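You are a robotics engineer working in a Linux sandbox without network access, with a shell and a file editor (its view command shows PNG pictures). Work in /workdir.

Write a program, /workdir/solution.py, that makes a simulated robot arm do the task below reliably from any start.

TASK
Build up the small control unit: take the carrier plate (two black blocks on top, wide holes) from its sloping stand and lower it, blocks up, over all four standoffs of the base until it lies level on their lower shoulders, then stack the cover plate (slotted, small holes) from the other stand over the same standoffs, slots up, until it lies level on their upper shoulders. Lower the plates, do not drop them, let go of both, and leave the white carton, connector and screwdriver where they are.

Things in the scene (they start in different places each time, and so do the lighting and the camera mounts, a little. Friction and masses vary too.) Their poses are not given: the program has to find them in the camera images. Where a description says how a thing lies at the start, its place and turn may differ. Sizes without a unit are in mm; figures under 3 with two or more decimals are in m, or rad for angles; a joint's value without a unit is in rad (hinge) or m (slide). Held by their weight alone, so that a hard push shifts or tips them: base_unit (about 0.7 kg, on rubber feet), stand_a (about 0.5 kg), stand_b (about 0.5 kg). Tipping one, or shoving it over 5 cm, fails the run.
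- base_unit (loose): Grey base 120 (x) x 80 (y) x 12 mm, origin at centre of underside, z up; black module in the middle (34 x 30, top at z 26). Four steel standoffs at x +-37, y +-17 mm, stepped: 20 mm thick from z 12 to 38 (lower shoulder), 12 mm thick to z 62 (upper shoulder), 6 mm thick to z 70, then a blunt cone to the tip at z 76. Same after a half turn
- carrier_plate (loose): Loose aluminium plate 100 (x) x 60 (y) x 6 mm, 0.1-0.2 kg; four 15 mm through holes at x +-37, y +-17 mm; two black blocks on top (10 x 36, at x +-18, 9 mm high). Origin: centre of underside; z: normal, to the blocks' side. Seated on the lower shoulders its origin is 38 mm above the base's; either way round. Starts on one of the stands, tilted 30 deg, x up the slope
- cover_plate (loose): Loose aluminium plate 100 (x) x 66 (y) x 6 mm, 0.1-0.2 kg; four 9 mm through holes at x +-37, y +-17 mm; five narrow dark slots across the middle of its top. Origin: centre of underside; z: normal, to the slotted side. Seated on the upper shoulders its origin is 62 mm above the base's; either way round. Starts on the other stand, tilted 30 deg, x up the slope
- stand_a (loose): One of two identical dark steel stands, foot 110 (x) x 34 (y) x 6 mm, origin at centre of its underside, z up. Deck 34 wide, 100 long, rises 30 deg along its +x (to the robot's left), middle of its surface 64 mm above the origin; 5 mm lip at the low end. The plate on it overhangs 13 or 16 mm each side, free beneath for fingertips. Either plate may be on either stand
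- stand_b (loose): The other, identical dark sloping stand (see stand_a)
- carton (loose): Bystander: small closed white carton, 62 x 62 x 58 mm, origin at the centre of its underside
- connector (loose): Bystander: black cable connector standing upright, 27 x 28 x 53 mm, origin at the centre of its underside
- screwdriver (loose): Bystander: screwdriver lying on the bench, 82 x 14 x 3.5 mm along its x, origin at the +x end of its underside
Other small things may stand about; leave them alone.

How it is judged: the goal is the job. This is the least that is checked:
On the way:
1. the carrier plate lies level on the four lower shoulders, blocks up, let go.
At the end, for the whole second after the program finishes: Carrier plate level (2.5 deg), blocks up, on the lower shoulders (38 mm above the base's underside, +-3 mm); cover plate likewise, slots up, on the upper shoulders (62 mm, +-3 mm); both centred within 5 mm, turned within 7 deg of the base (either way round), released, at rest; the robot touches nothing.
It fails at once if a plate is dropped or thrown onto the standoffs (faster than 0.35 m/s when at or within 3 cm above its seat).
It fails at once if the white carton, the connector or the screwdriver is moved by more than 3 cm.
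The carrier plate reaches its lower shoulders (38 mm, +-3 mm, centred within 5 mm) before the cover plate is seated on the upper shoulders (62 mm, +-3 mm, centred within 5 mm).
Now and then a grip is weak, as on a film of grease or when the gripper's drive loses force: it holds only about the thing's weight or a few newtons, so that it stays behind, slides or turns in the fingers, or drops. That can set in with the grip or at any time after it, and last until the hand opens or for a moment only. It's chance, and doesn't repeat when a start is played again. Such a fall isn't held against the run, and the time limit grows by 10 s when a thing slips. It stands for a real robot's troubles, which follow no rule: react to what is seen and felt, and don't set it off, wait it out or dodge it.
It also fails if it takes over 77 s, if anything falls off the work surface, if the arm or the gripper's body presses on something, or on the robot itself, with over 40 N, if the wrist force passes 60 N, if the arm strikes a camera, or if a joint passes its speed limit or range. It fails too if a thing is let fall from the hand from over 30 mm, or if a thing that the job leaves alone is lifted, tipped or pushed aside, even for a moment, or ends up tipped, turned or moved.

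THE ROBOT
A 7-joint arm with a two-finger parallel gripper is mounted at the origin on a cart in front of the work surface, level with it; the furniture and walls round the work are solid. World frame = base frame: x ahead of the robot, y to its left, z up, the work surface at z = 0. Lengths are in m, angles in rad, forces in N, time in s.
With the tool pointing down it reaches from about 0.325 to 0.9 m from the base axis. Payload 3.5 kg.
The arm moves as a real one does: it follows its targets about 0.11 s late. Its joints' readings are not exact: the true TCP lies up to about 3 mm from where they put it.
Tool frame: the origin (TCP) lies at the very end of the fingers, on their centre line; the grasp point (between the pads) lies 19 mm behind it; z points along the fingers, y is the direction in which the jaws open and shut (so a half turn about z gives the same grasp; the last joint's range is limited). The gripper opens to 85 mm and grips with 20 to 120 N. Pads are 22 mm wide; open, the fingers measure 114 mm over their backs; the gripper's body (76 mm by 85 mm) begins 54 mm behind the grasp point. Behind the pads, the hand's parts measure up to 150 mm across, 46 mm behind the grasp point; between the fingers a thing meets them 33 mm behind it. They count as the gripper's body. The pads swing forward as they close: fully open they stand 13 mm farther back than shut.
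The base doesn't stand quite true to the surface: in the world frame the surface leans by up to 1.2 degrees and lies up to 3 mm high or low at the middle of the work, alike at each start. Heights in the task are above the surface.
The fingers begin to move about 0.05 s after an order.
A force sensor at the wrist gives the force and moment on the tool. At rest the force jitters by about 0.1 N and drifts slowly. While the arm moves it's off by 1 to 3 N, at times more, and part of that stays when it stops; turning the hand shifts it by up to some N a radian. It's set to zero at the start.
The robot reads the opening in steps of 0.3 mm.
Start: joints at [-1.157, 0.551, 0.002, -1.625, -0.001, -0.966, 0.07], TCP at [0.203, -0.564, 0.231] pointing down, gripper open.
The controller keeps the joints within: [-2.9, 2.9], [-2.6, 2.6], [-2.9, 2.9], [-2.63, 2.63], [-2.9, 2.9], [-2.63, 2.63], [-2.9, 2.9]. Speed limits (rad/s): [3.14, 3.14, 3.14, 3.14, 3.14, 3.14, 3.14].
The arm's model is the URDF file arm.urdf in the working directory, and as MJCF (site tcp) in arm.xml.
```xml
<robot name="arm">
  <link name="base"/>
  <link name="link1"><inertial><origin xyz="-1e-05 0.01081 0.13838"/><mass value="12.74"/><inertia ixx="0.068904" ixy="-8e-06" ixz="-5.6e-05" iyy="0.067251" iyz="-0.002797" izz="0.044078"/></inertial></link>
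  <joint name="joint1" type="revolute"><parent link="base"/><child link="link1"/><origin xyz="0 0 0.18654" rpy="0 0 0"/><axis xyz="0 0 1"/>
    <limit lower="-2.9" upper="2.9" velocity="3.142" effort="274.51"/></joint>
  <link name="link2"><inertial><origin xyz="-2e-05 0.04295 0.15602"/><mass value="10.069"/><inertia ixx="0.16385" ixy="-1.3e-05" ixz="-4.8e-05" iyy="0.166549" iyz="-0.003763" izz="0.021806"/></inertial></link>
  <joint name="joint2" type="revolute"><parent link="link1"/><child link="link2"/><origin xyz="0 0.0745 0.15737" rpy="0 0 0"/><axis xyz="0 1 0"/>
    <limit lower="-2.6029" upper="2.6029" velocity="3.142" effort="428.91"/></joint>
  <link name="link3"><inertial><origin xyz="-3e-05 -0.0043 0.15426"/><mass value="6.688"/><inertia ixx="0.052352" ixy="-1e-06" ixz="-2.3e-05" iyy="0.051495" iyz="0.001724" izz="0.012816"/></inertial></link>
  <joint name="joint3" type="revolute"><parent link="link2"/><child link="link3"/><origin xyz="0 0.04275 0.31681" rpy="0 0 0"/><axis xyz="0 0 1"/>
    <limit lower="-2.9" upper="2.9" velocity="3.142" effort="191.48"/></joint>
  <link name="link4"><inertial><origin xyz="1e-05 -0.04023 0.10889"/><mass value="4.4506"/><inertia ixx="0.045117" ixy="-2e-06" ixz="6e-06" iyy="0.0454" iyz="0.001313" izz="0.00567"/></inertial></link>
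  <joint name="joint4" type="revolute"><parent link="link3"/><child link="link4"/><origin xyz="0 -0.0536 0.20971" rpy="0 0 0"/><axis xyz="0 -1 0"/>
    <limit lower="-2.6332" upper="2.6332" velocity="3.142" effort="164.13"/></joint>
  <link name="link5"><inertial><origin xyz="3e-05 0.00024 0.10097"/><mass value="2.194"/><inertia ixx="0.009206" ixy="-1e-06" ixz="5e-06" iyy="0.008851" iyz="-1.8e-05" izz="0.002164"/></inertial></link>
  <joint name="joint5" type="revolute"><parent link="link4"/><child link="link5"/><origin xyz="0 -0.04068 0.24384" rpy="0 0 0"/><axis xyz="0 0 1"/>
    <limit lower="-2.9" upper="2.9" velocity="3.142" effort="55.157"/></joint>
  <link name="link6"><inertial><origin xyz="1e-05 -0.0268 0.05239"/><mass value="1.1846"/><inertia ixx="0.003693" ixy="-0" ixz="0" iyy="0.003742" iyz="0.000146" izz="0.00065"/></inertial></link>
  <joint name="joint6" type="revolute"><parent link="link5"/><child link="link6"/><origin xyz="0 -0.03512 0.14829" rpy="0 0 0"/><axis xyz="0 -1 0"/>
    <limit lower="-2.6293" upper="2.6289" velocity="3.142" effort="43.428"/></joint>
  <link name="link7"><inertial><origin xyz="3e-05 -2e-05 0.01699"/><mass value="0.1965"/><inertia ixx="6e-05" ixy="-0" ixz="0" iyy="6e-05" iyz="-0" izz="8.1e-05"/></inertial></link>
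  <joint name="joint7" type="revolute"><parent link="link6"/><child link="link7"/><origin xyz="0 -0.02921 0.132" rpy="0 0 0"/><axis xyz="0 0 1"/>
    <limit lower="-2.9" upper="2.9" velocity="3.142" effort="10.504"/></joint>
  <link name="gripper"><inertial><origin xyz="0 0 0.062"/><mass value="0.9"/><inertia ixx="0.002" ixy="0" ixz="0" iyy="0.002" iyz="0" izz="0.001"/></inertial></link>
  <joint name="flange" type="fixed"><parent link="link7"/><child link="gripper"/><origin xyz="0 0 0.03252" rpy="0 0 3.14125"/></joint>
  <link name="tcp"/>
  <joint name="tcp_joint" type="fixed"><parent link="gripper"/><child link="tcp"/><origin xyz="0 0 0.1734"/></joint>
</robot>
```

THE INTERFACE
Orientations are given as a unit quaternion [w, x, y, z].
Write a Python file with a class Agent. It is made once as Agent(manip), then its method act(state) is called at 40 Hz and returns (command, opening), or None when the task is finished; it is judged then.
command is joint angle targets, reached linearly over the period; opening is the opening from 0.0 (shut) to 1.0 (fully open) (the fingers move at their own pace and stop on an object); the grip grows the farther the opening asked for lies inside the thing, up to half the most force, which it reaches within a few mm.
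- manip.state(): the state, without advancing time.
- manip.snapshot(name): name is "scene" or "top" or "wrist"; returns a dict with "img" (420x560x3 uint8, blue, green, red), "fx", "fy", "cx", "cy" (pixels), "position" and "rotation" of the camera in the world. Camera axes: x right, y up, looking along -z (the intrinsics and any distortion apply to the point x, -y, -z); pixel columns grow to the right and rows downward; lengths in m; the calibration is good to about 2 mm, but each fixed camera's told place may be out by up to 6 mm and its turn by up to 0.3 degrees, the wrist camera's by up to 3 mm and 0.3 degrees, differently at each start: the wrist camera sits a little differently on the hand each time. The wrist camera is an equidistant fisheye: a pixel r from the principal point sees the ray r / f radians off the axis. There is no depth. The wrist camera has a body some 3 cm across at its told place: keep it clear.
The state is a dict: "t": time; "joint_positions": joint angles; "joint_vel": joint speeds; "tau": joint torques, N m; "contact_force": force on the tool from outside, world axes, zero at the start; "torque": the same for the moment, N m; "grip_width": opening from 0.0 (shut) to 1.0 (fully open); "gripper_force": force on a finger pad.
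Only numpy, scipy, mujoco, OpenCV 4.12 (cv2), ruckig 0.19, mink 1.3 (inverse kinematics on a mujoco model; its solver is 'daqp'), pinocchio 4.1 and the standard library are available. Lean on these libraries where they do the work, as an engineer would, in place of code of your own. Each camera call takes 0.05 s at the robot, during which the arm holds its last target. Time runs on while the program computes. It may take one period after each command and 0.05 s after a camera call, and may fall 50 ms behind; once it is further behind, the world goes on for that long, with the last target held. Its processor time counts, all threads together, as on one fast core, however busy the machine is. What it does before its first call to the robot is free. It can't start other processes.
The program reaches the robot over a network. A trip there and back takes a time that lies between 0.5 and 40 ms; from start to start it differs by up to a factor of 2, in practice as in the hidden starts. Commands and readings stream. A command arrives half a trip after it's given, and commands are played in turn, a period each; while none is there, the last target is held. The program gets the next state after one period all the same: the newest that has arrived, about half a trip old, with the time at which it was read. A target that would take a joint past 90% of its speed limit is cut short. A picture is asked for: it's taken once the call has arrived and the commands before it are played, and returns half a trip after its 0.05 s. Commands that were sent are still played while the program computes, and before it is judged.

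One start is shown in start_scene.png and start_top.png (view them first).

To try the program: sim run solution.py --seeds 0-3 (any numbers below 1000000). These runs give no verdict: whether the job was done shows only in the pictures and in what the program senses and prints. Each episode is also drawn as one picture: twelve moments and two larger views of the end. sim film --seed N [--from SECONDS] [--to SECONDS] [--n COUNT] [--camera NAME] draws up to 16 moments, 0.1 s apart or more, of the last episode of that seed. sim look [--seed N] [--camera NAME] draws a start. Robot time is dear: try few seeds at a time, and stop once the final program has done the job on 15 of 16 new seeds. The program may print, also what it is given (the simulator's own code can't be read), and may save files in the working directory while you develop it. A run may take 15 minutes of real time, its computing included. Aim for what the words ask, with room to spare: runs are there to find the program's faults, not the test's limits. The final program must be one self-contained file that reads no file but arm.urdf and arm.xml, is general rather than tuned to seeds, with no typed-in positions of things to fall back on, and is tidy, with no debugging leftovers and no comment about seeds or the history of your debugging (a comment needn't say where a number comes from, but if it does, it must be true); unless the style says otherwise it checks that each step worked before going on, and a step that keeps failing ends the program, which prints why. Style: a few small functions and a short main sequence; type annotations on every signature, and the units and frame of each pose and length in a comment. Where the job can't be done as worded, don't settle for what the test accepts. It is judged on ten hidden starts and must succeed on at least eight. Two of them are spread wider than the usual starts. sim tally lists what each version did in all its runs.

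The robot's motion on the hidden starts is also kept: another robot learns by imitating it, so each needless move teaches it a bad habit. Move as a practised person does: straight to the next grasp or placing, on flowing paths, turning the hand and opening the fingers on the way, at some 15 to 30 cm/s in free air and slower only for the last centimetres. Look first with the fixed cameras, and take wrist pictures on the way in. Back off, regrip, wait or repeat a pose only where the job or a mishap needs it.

View /workdir/start_scene.png

View /workdir/start_top.png

```bash
cd /workdir; ls -la; cat arm.xml; sim --help; sim run --help; sim look --help; nproc; python -V
```

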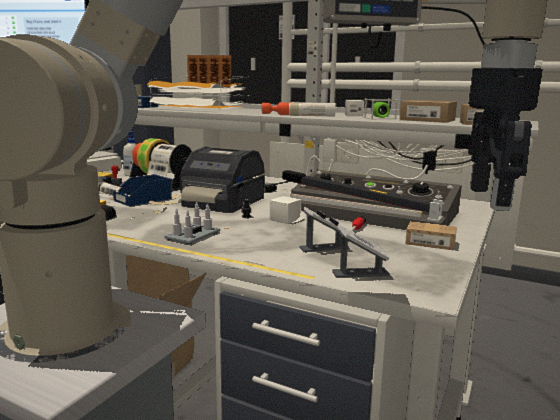

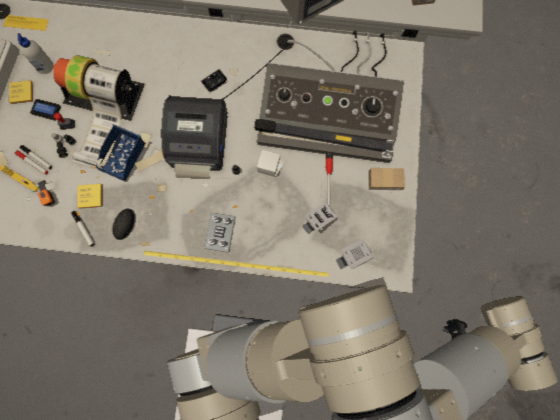

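```text
total 784
drwxr-xr-x  3 agent agent   4096 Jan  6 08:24 .
drwxr-xr-x 23 root  root    4096 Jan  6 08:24 ..
-rw-r--r--  1 agent agent   3490 Jan  1  1970 arm.urdf
-rw-r--r--  1 agent agent   2423 Jan  1  1970 arm.xml
drwxr-xr-x  2 agent agent   4096 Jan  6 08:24 pics
-rw-r--r--  1 agent agent 425566 Jan  1  1970 start_scene.png
-rw-r--r--  1 agent agent 353923 Jan  1  1970 start_top.png
<mujoco model="arm">
  <compiler angle="radian" eulerseq="XYZ"/>
  <worldbody>
    <body name="link1" pos="0 0 0.18654" euler="0 0 0">
      <joint name="joint1" axis="0 0 1" range="-2.9 2.9" armature="5.45"/>
      <inertial pos="-1e-05 0.01081 0.13838" mass="12.74" fullinertia="0.068904 0.067251 0.044078 -8e-06 -5.6e-05 -0.002797"/>
      <body name="link2" pos="0 0.0745 0.15737" euler="0 0 0">
        <joint name="joint2" axis="0 1 0" range="-2.6029 2.6029" armature="14.2"/>
        <inertial pos="-2e-05 0.04295 0.15602" mass="10.069" fullinertia="0.16385 0.166549 0.021806 -1.3e-05 -4.8e-05 -0.003763"/>
        <body name="link3" pos="0 0.04275 0.31681" euler="0 0 0">
          <joint name="joint3" axis="0 0 1" range="-2.9 2.9" armature="2.94"/>
          <inertial pos="-3e-05 -0.0043 0.15426" mass="6.688" fullinertia="0.052352 0.051495 0.012816 -1e-06 -2.3e-05 0.001724"/>
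          <body name="link4" pos="0 -0.0536 0.20971" euler="0 0 0">
            <joint name="joint4" axis="0 -1 0" range="-2.6332 2.6332" armature="2.82"/>
            <inertial pos="1e-05 -0.04023 0.10889" mass="4.4506" fullinertia="0.045117 0.0454 0.00567 -2e-06 6e-06 0.001313"/>
            <body name="link5" pos="0 -0.04068 0.24384" euler="0 0 0">
              <joint name="joint5" axis="0 0 1" range="-2.9 2.9" armature="0.513"/>
              <inertial pos="3e-05 0.00024 0.10097" mass="2.194" fullinertia="0.009206 0.008851 0.002164 -1e-06 5e-06 -1.8e-05"/>
              <body name="link6" pos="0 -0.03512 0.14829" euler="0 0 0">
                <joint name="joint6" axis="0 -1 0" range="-2.6293 2.6289" armature="0.218"/>
                <inertial pos="1e-05 -0.0268 0.05239" mass="1.1846" fullinertia="0.003693 0.003742 0.00065 -0 0 0.000146"/>
                <body name="link7" pos="0 -0.02921 0.132" euler="0 0 0">
                  <joint name="joint7" axis="0 0 1" range="-2.9 2.9" armature="0.0408"/>
                  <inertial pos="3e-05 -2e-05 0.01699" mass="0.1965" fullinertia="6e-05 6e-05 8.1e-05 -0 0 -0"/>
                  <body name="gripper" pos="0 0 0.03252" euler="0 0 3.14125">
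                    <inertial pos="0 0 0.062" mass="0.9" diaginertia="0.002 0.002 0.001"/>
                    <site name="tcp" pos="0 0 0.1734"/>
                  </body>
                </body>
              </body>
            </body>
          </body>
        </body>
      </body>
    </body>
  </worldbody>
</mujoco>usage: sim [-h] {run,look,film,tally} ...

positional arguments:
  {run,look,film,tally}

options:
  -h, --help            show this help message and exit
usage: sim run [-h] [--seeds SEEDS] [--film] program

positional arguments:
  program

options:
  -h, --help     show this help message and exit
  --seeds SEEDS
  --film
usage: sim look [-h] [--seed SEED] [--camera CAMERA]

options:
  -h, --help       show this help message and exit
  --seed SEED
  --camera CAMERA
4
Python 3.13.15
```

```bash
cd /workdir; for s in 1 2 3; do sim look --seed $s --camera top; done; sim look --seed 1 --camera wrist; sim look --seed 1; ls pics; sim film --help; sim tally; python -c "import matplotlib; print('mpl')"; pip list 2>/dev/null
```

```text
picture: /workdir/pics/look_1.png
picture: /workdir/pics/look_2.png
picture: /workdir/pics/look_3.png
picture: /workdir/pics/look_4.png
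picture: /workdir/pics/look_5.png
look_1.png
look_2.png
look_3.png
look_4.png
look_5.png
usage: sim film [-h] [--seed SEED] [--from START] [--to STOP] [--n N]
                [--camera CAMERA]

options:
  -h, --help       show this help message and exit
  --seed SEED
  --from START
  --to STOP
  --n N
  --camera CAMERA
no runs yet
Traceback (most recent call last):
  File "<string>", line 1, in <module>
    import matplotlib; print('mpl')
    ^^^^^^^^^^^^^^^^^
ModuleNotFoundError: No module named 'matplotlib'
```

View /workdir/pics/look_1.png

View /workdir/pics/look_2.png

View /workdir/pics/look_3.png

View /workdir/pics/look_4.png

View /workdir/pics/look_5.png

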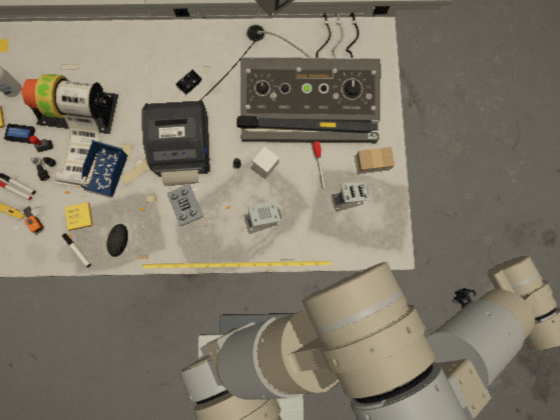

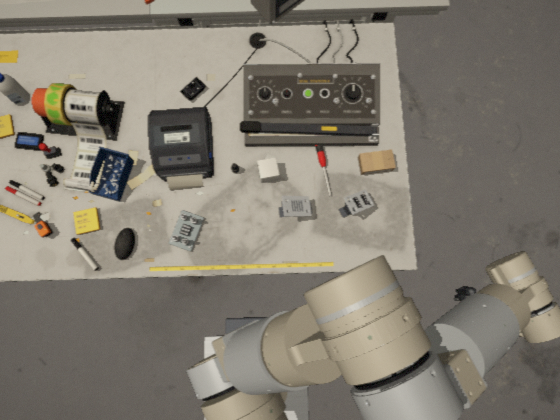

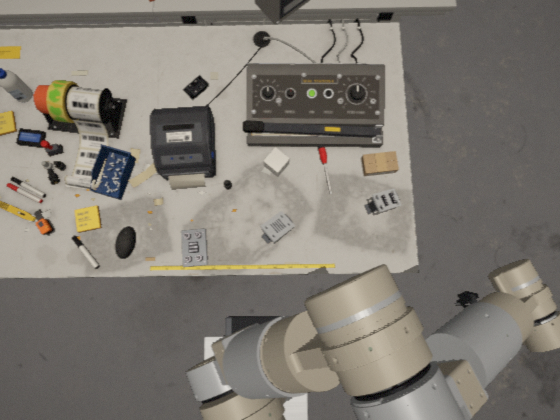

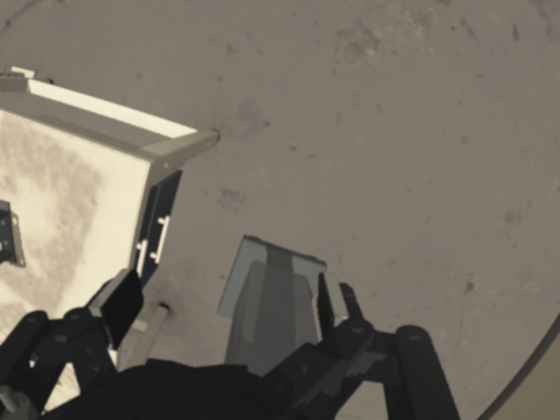

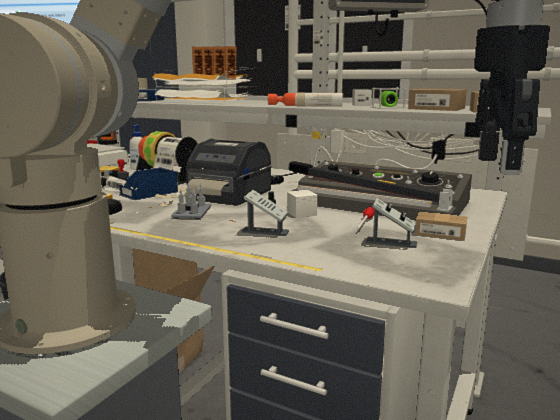

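```bash
cd /workdir; mkdir -p dev data; cat > dev/probe.py <<'E'
import numpy as np, pickle, time, os, mujoco
class Agent:
    def __init__(s, manip):
        s.m=manip
    def act(s, st):
        d={n:s.m.snapshot(n) for n in ("top","scene","wrist")}
        d['state']=st
        k=len([f for f in os.listdir('data') if f.startswith('probe')])
        pickle.dump(d,open(f'data/probe{k}_{os.getpid()}.pkl','wb'))
        np.set_printoptions(precision=4,suppress=True)
        print(k,st)
        for n in ("top","scene","wrist"):
            print(n,{a:b for a,b in d[n].items() if a!='img'})
        m=mujoco.MjModel.from_xml_path('arm.xml');dd=mujoco.MjData(m);dd.qpos[:]=st['joint_positions'];mujoco.mj_kinematics(m,dd)
        R=dd.site_xmat[0].reshape(3,3);p=dd.site_xpos[0]
        print(p,R)
        w=d['wrist']
        print('cam in tool',R.T@(np.array(w['position'])-p)); print(R.T@np.array(w['rotation']).reshape(3,3))
        return None
E
sim run dev/probe.py --seeds 0-1; ls data pics
```

```text
seed 0: stopped at 0.19 s: the program stopped with an error, or used up its computing time (0.19 s)
  peaks (forces smoothed over 0.04 s; joint_speed as a share of its limit): {'wrist_N': 0.15, 'joint_speed': 0.0}
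  printed:
    Traceback (most recent call last):
      File "/workdir/dev/probe.py", line 18, in act
        print('cam in tool',R.T@(np.array(w['position'])-p)); print(R.T@np.array(w['rotation']).reshape(3,3))
                                                                        ~~~~~~~~~~~~~~~~~~~~~~~~~~~~~~~^^^^^
    ValueError: cannot reshape array of size 4 into shape (3,3)
    1 {'t': 0.0, 'joint_positions': array([-1.1569,  0.5514,  0.0033, -1.6301,  0.0001, -0.9656,  0.0703]), 'joint_vel': array([-0.0051, -0.0011, -0.0041, -0.0008,  0.0003,  0.0048,  0.0008]), 'tau': array([ -1.1254, -68.9542,  -5.8404,  17.1725,  -1.2574,  -0.0441,
             0.0214]), 'contact_force': array([0., 0., 0.]), 'torque': array([-0.0016, -0.001 , -0.0024]), 'gripper_force': 0.0, 'grip_width': 0.9982435597189694}
    top {'fx': 420.51180320610223, 'fy': 420.51180320610223, 'cx': 272.8911417738968, 'cy': 210.4524454106375, 'position': array([ 0.2751, -0.0738,  1.351 ]), 'rotation': array([-0.7009, -0.0804,  0.0706,  0.7051])}
    scene {'fx': 480.29479471376453, 'fy': 480.29479471376453, 'cx': 277.6402875312441, 'cy': 202.56755902240414, 'position': array([-0.4455, -0.623 ,  0.3391]), 'rotation': array([ 0.6686,  0.5368, -0.303 , -0.4159])}
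    wrist {'fx': 325.19226210127806, 'fy': 325.19226210127806, 'cx': 278.2754141106217, 'cy': 210.17481650705722, 'position': array([ 0.2083, -0.644 ,  0.3714]), 'rotation': array([-0.1705,  0.0259, -0.1555,  0.9727])}
    [ 0.2035 -0.5612  0.2293] [[ 0.3398 -0.9405 -0.0005]
     [-0.9405 -0.3398  0.0058]
     [-0.0056 -0.0015 -1.    ]]
    cam in tool [ 0.0787  0.0234 -0.1426]
seed 1: stopped at 0.19 s: the program stopped with an error, or used up its computing time (0.19 s)
  peaks (forces smoothed over 0.04 s; joint_speed as a share of its limit): {'wrist_N': 0.15, 'joint_speed': 0.0}
  printed:
    Traceback (most recent call last):
      File "/workdir/dev/probe.py", line 18, in act
        print('cam in tool',R.T@(np.array(w['position'])-p)); print(R.T@np.array(w['rotation']).reshape(3,3))
                                                                        ~~~~~~~~~~~~~~~~~~~~~~~~~~~~~~~^^^^^
    ValueError: cannot reshape array of size 4 into shape (3,3)
    0 {'t': 0.0, 'joint_positions': array([-1.1569,  0.5514,  0.0033, -1.6301,  0.0001, -0.9656,  0.0703]), 'joint_vel': array([-0.0047, -0.0001,  0.001 ,  0.0015,  0.0007,  0.0028,  0.0016]), 'tau': array([ -1.1223, -68.931 ,  -5.8293,  17.2001,  -1.2368,  -0.0352,
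             0.021 ]), 'contact_force': array([0., 0., 0.]), 'torque': array([ 0.0024, -0.0055,  0.0016]), 'gripper_force': 0.0, 'grip_width': 0.9982435597189694}
    top {'fx': 420.51180320610223, 'fy': 420.51180320610223, 'cx': 272.8911417738968, 'cy': 210.4524454106375, 'position': array([ 0.2749, -0.0844,  1.3463]), 'rotation': array([-0.6968, -0.0705,  0.0632,  0.711 ])}
    scene {'fx': 480.29479471376453, 'fy': 480.29479471376453, 'cx': 277.6402875312441, 'cy': 202.56755902240414, 'position': array([-0.4294, -0.6047,  0.3422]), 'rotation': array([ 0.675 ,  0.5321, -0.3099, -0.4064])}
    wrist {'fx': 325.19226210127806, 'fy': 325.19226210127806, 'cx': 278.2754141106217, 'cy': 210.17481650705722, 'position': array([ 0.2083, -0.644 ,  0.3714]), 'rotation': array([-0.1705,  0.0259, -0.1555,  0.9727])}
    [ 0.2035 -0.5612  0.2293] [[ 0.3398 -0.9405 -0.0005]
     [-0.9405 -0.3398  0.0058]
     [-0.0056 -0.0015 -1.    ]]
    cam in tool [ 0.0787  0.0234 -0.1426]
2 run
data:
probe0_1012.pkl
probe1_1011.pkl

pics:
look_1.png
look_2.png
look_3.png
look_4.png
look_5.png
```

```bash
cd /workdir; rm data/*; cat > dev/probe.py <<'E'
import numpy as np, pickle, hashlib
class Agent:
    def __init__(s, manip):
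        s.m=manip
    def act(s, st):
        d={n:s.m.snapshot(n) for n in ("top","scene","wrist")}
        d['state']=st
        k=hashlib.md5(d['top']['position'].tobytes()).hexdigest()[:6]
        pickle.dump(d,open(f'data/probe_{k}.pkl','wb'))
        print('KEY',k,list(d['top'].keys()))
        return None
E
time sim run dev/probe.py --seeds 0-7 > dev/log.txt; cat dev/log.txt | head -20
cat > dev/ren.py <<'E'
import re,os,sys
t=open('dev/log.txt').read()
for s,k in re.findall(r'seed (\d+):.*?KEY (\w+)',t,flags=re.S):
    os.rename(f'data/probe_{k}.pkl',f'data/start{s}.pkl')
E
python dev/ren.py; ls data pics
cat > dev/crop.py <<'E'
import pickle,cv2,numpy as np
o=[]
for s in range(4):
    d=pickle.load(open(f'data/start{s}.pkl','rb'))
    a=cv2.resize(d['top']['img'][160:285,150:420],None,fx=3.5,fy=3.5,interpolation=cv2.INTER_CUBIC)
    b=cv2.resize(d['scene']['img'][170:295,150:420],None,fx=3.5,fy=3.5,interpolation=cv2.INTER_CUBIC)
    o.append(np.hstack([a,b]))
cv2.imwrite('dev/a.png',np.vstack(o))
E
python dev/crop.py
```

View /workdir/dev/a.png

```text
seed 0: ran (1.49 s)
  peaks (forces smoothed over 0.04 s; joint_speed as a share of its limit): {'wrist_N': 0.15, 'joint_speed': 0.0}
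  printed:
    KEY 5648f9 ['img', 'fx', 'fy', 'cx', 'cy', 'position', 'rotation']
seed 1: ran (1.49 s)
  peaks (forces smoothed over 0.04 s; joint_speed as a share of its limit): {'wrist_N': 0.15, 'joint_speed': 0.0}
  printed:
    KEY a6f892 ['img', 'fx', 'fy', 'cx', 'cy', 'position', 'rotation']
seed 2: ran (1.48 s)
  peaks (forces smoothed over 0.04 s; joint_speed as a share of its limit): {'wrist_N': 0.15, 'joint_speed': 0.0}
  printed:
    KEY 675c14 ['img', 'fx', 'fy', 'cx', 'cy', 'position', 'rotation']
seed 3: ran (1.48 s)
  peaks (forces smoothed over 0.04 s; joint_speed as a share of its limit): {'wrist_N': 0.15, 'joint_speed': 0.0}
  printed:
    KEY 0a5131 ['img', 'fx', 'fy', 'cx', 'cy', 'position', 'rotation']
seed 4: ran (1.48 s)
  peaks (forces smoothed over 0.04 s; joint_speed as a share of its limit): {'wrist_N': 0.15, 'joint_speed': 0.0}
  printed:
    KEY a4f869 ['img', 'fx', 'fy', 'cx', 'cy', 'position', 'rotation']
data:
start0.pkl
start1.pkl
start2.pkl
start3.pkl
start4.pkl
start5.pkl
start6.pkl
start7.pkl

pics:
look_1.png
look_2.png
look_3.png
look_4.png
look_5.png

real	0m9.180s
user	0m0.017s
sys	0m0.016s
```

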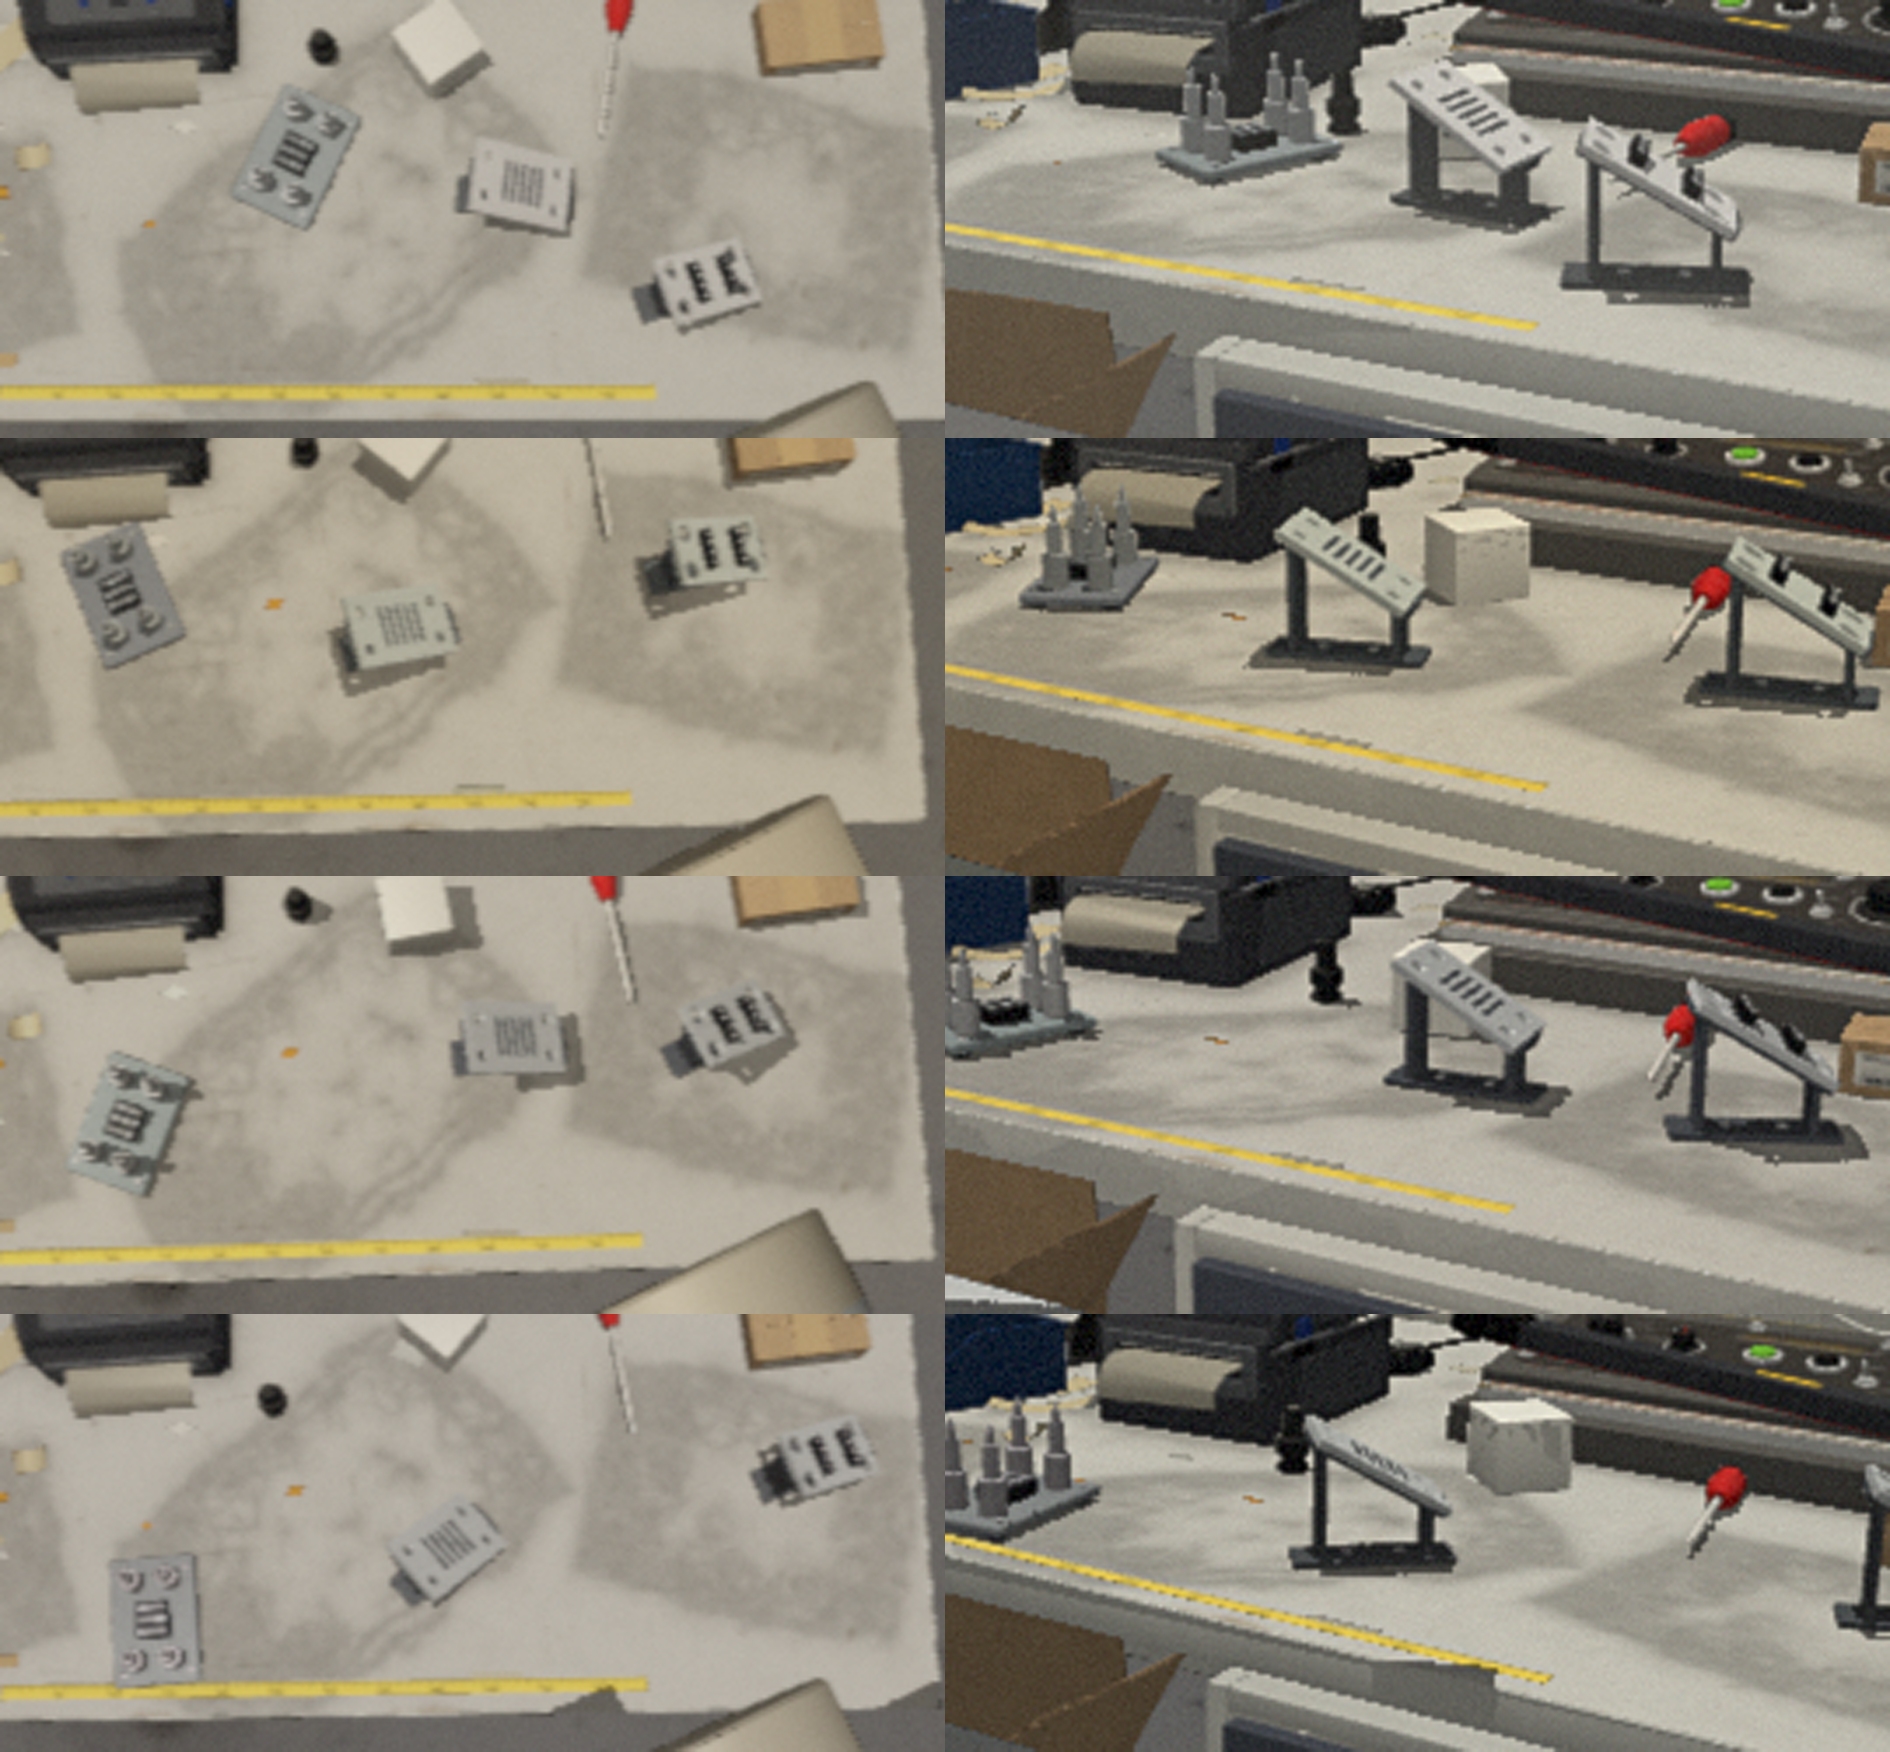

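```bash
cd /workdir; cat > dev/p2.py <<'E'
import numpy as np, pickle, mujoco, time
from scipy.spatial.transform import Rotation as Rot
m=mujoco.MjModel.from_xml_path('arm.xml');d=mujoco.MjData(m)
def fk(q):
    d.qpos[:]=q;mujoco.mj_kinematics(m,d);mujoco.mj_comPos(m,d)
    return d.site_xpos[0].copy(),d.site_xmat[0].reshape(3,3).copy()
def ik(q,p,R):
    q=q.copy()
    for i in range(4):
        a,B=fk(q);J=np.zeros((6,7));mujoco.mj_jacSite(m,d,J[:3],J[3:],0)
        e=np.r_[p-a,Rot.from_matrix(R@B.T).as_rotvec()]
        J=np.vstack([J,0.02*np.eye(7)[2]]);e=np.r_[e,-0.02*q[2]]
        q+=np.linalg.solve(J.T@J+1e-6*np.eye(7),J.T@e)
    return q
def back(c,u,v,z):
    R=Rot.from_quat(c['rotation'],scalar_first=True).as_matrix()
    r=R@np.array([(u-c['cx'])/c['fx'],-(v-c['cy'])/c['fy'],-1]);return c['position']+r*(z-c['position'][2])/r[2]
F=np.diag([1,-1,-1.])
class Agent:
    def __init__(s, manip):
        s.m=manip;s.g=s.run();s.log=[];s.pics=[];s.o=1.0
    def act(s, st):
        s.st=st
        try: r=next(s.g)
        except StopIteration:
            pickle.dump((s.log,s.pics),open('data/p2.pkl','wb'));return None
        s.log.append((st,r));return r
    def snap(s,tag):
        c=s.m.snapshot('wrist');c['tag']=tag;c['before']=s.st;c['after']=s.m.state();s.pics.append(c)
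    def go(s,p,R,T,snaps=(),tag=''):
        p0,R0=fk(s.q);w=Rot.from_matrix(R@R0.T).as_rotvec();n=int(T*40)
        for i in range(1,n+1):
            u=i/n;u=u**3*(10-15*u+6*u*u)
            s.q=ik(s.q,p0+u*(p-p0),Rot.from_rotvec(u*w).as_matrix()@R0)
            yield s.q,s.o
            if i in [int(x*n) for x in snaps]: s.snap(tag+'_mov')
    def wait(s,T):
        for i in range(int(T*40)): yield s.q,s.o
    def run(s):
        s.q=s.st['joint_positions'].copy()
        c=s.m.snapshot('top')
        B=back(c,234.9,204.9,.02);V=back(c,299.1,213.1,.069);C=back(c,352,241.7,.069);print(B,V,C)
        for P,yaw,nm in((V,83,'cover'),(C,108,'carrier')):
            R=Rot.from_euler('ZY',[yaw,-30],degrees=True).as_matrix();n=R[:,2]
            yield from s.go(P+n*.13,R@F,2.2 if nm=='cover' else 1.3,(.7,.85),nm)
            yield from s.wait(.4);s.snap(nm)
            yield from s.go(P+n*.05,R@F,.8,(.5,),nm)
            yield from s.wait(.4);s.snap(nm)
            if nm=='cover': yield from s.go(P+n*.13,R@F,.6)
        yield from s.go(P-n*.013,R@F,1.)
        yield from s.wait(.3);s.snap('pregrip')
        s.o=.052/.085
        yield from s.wait(1.);s.snap('grip');print(s.st)
        yield from s.go(P+n*.06,R@F,.8)
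        Rb=Rot.from_euler('Z',-25,degrees=True).as_matrix()
        yield from s.go(B*[1,1,0]+[0,0,.15]-Rb[:,0]*.05,Rb@F,2,(.7,.85),'base')
        yield from s.wait(.4);s.snap('base')
        yield from s.go(B*[1,1,0]+[0,0,.13],Rb@F,.6)
        yield from s.wait(.4);s.snap('base')
        yield from s.go(B*[1,1,0]+[0,0,.085],Rb@F,.6)
        yield from s.wait(.4);s.snap('base')
        s.pics.append(dict(s.m.snapshot('scene'),tag='scene'))
E
sim run dev/p2.py --seeds 0
cat > dev/m.py <<'E'
import pickle,cv2,numpy as np,sys
log,pics=pickle.load(open(sys.argv[1],'rb'))
ims=[]
for i,c in enumerate(pics):
    im=c['img'].copy();cv2.putText(im,f"{i} {c['tag']}",(5,20),0,.6,(0,0,255),2);ims.append(im)
while len(ims)%4: ims.append(ims[0]*0)
cv2.imwrite('dev/a.png',np.vstack([np.hstack(ims[i:i+4]) for i in range(0,len(ims),4)]))
E
python dev/m.py data/p2.pkl
```

View /workdir/dev/a.png

```text
seed 0: ran (17.33 s)
  peaks (forces smoothed over 0.04 s; joint_speed as a share of its limit): {'wrist_N': 9.13, 'joint_speed': 0.9}
  printed:
    [0.58381505 0.06753833 0.02      ] [ 0.54469227 -0.13818712  0.069     ] [ 0.45399263 -0.29845905  0.069     ]
    {'t': 10.375, 'joint_positions': array([-6.75312415e-01,  9.43043197e-01, -2.17838535e-04, -1.45753851e+00,
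            2.98626589e-01, -1.20554414e+00, -2.73347739e+00]), 'joint_vel': array([ 2.38338429e-04,  4.73911388e-05,  1.62744393e-03, -1.64917476e-05,
           -8.28170853e-04, -8.24007512e-04, -2.35185616e-04]), 'tau': array([  1.87764723, -83.26112998,  -5.46889966,  10.79755189,
             0.19572694,  -0.66629165,  -0.09467547]), 'contact_force': array([ 0.5374796 , -2.98508813,  7.53125769]), 'torque': array([0.00333903, 0.05449764, 0.03792271]), 'gripper_force': 64.55991625785828, 'grip_width': 0.6748126463700234}
seed 0 drawn, picture: /workdir/pics/film_11_0.png
1 run
```

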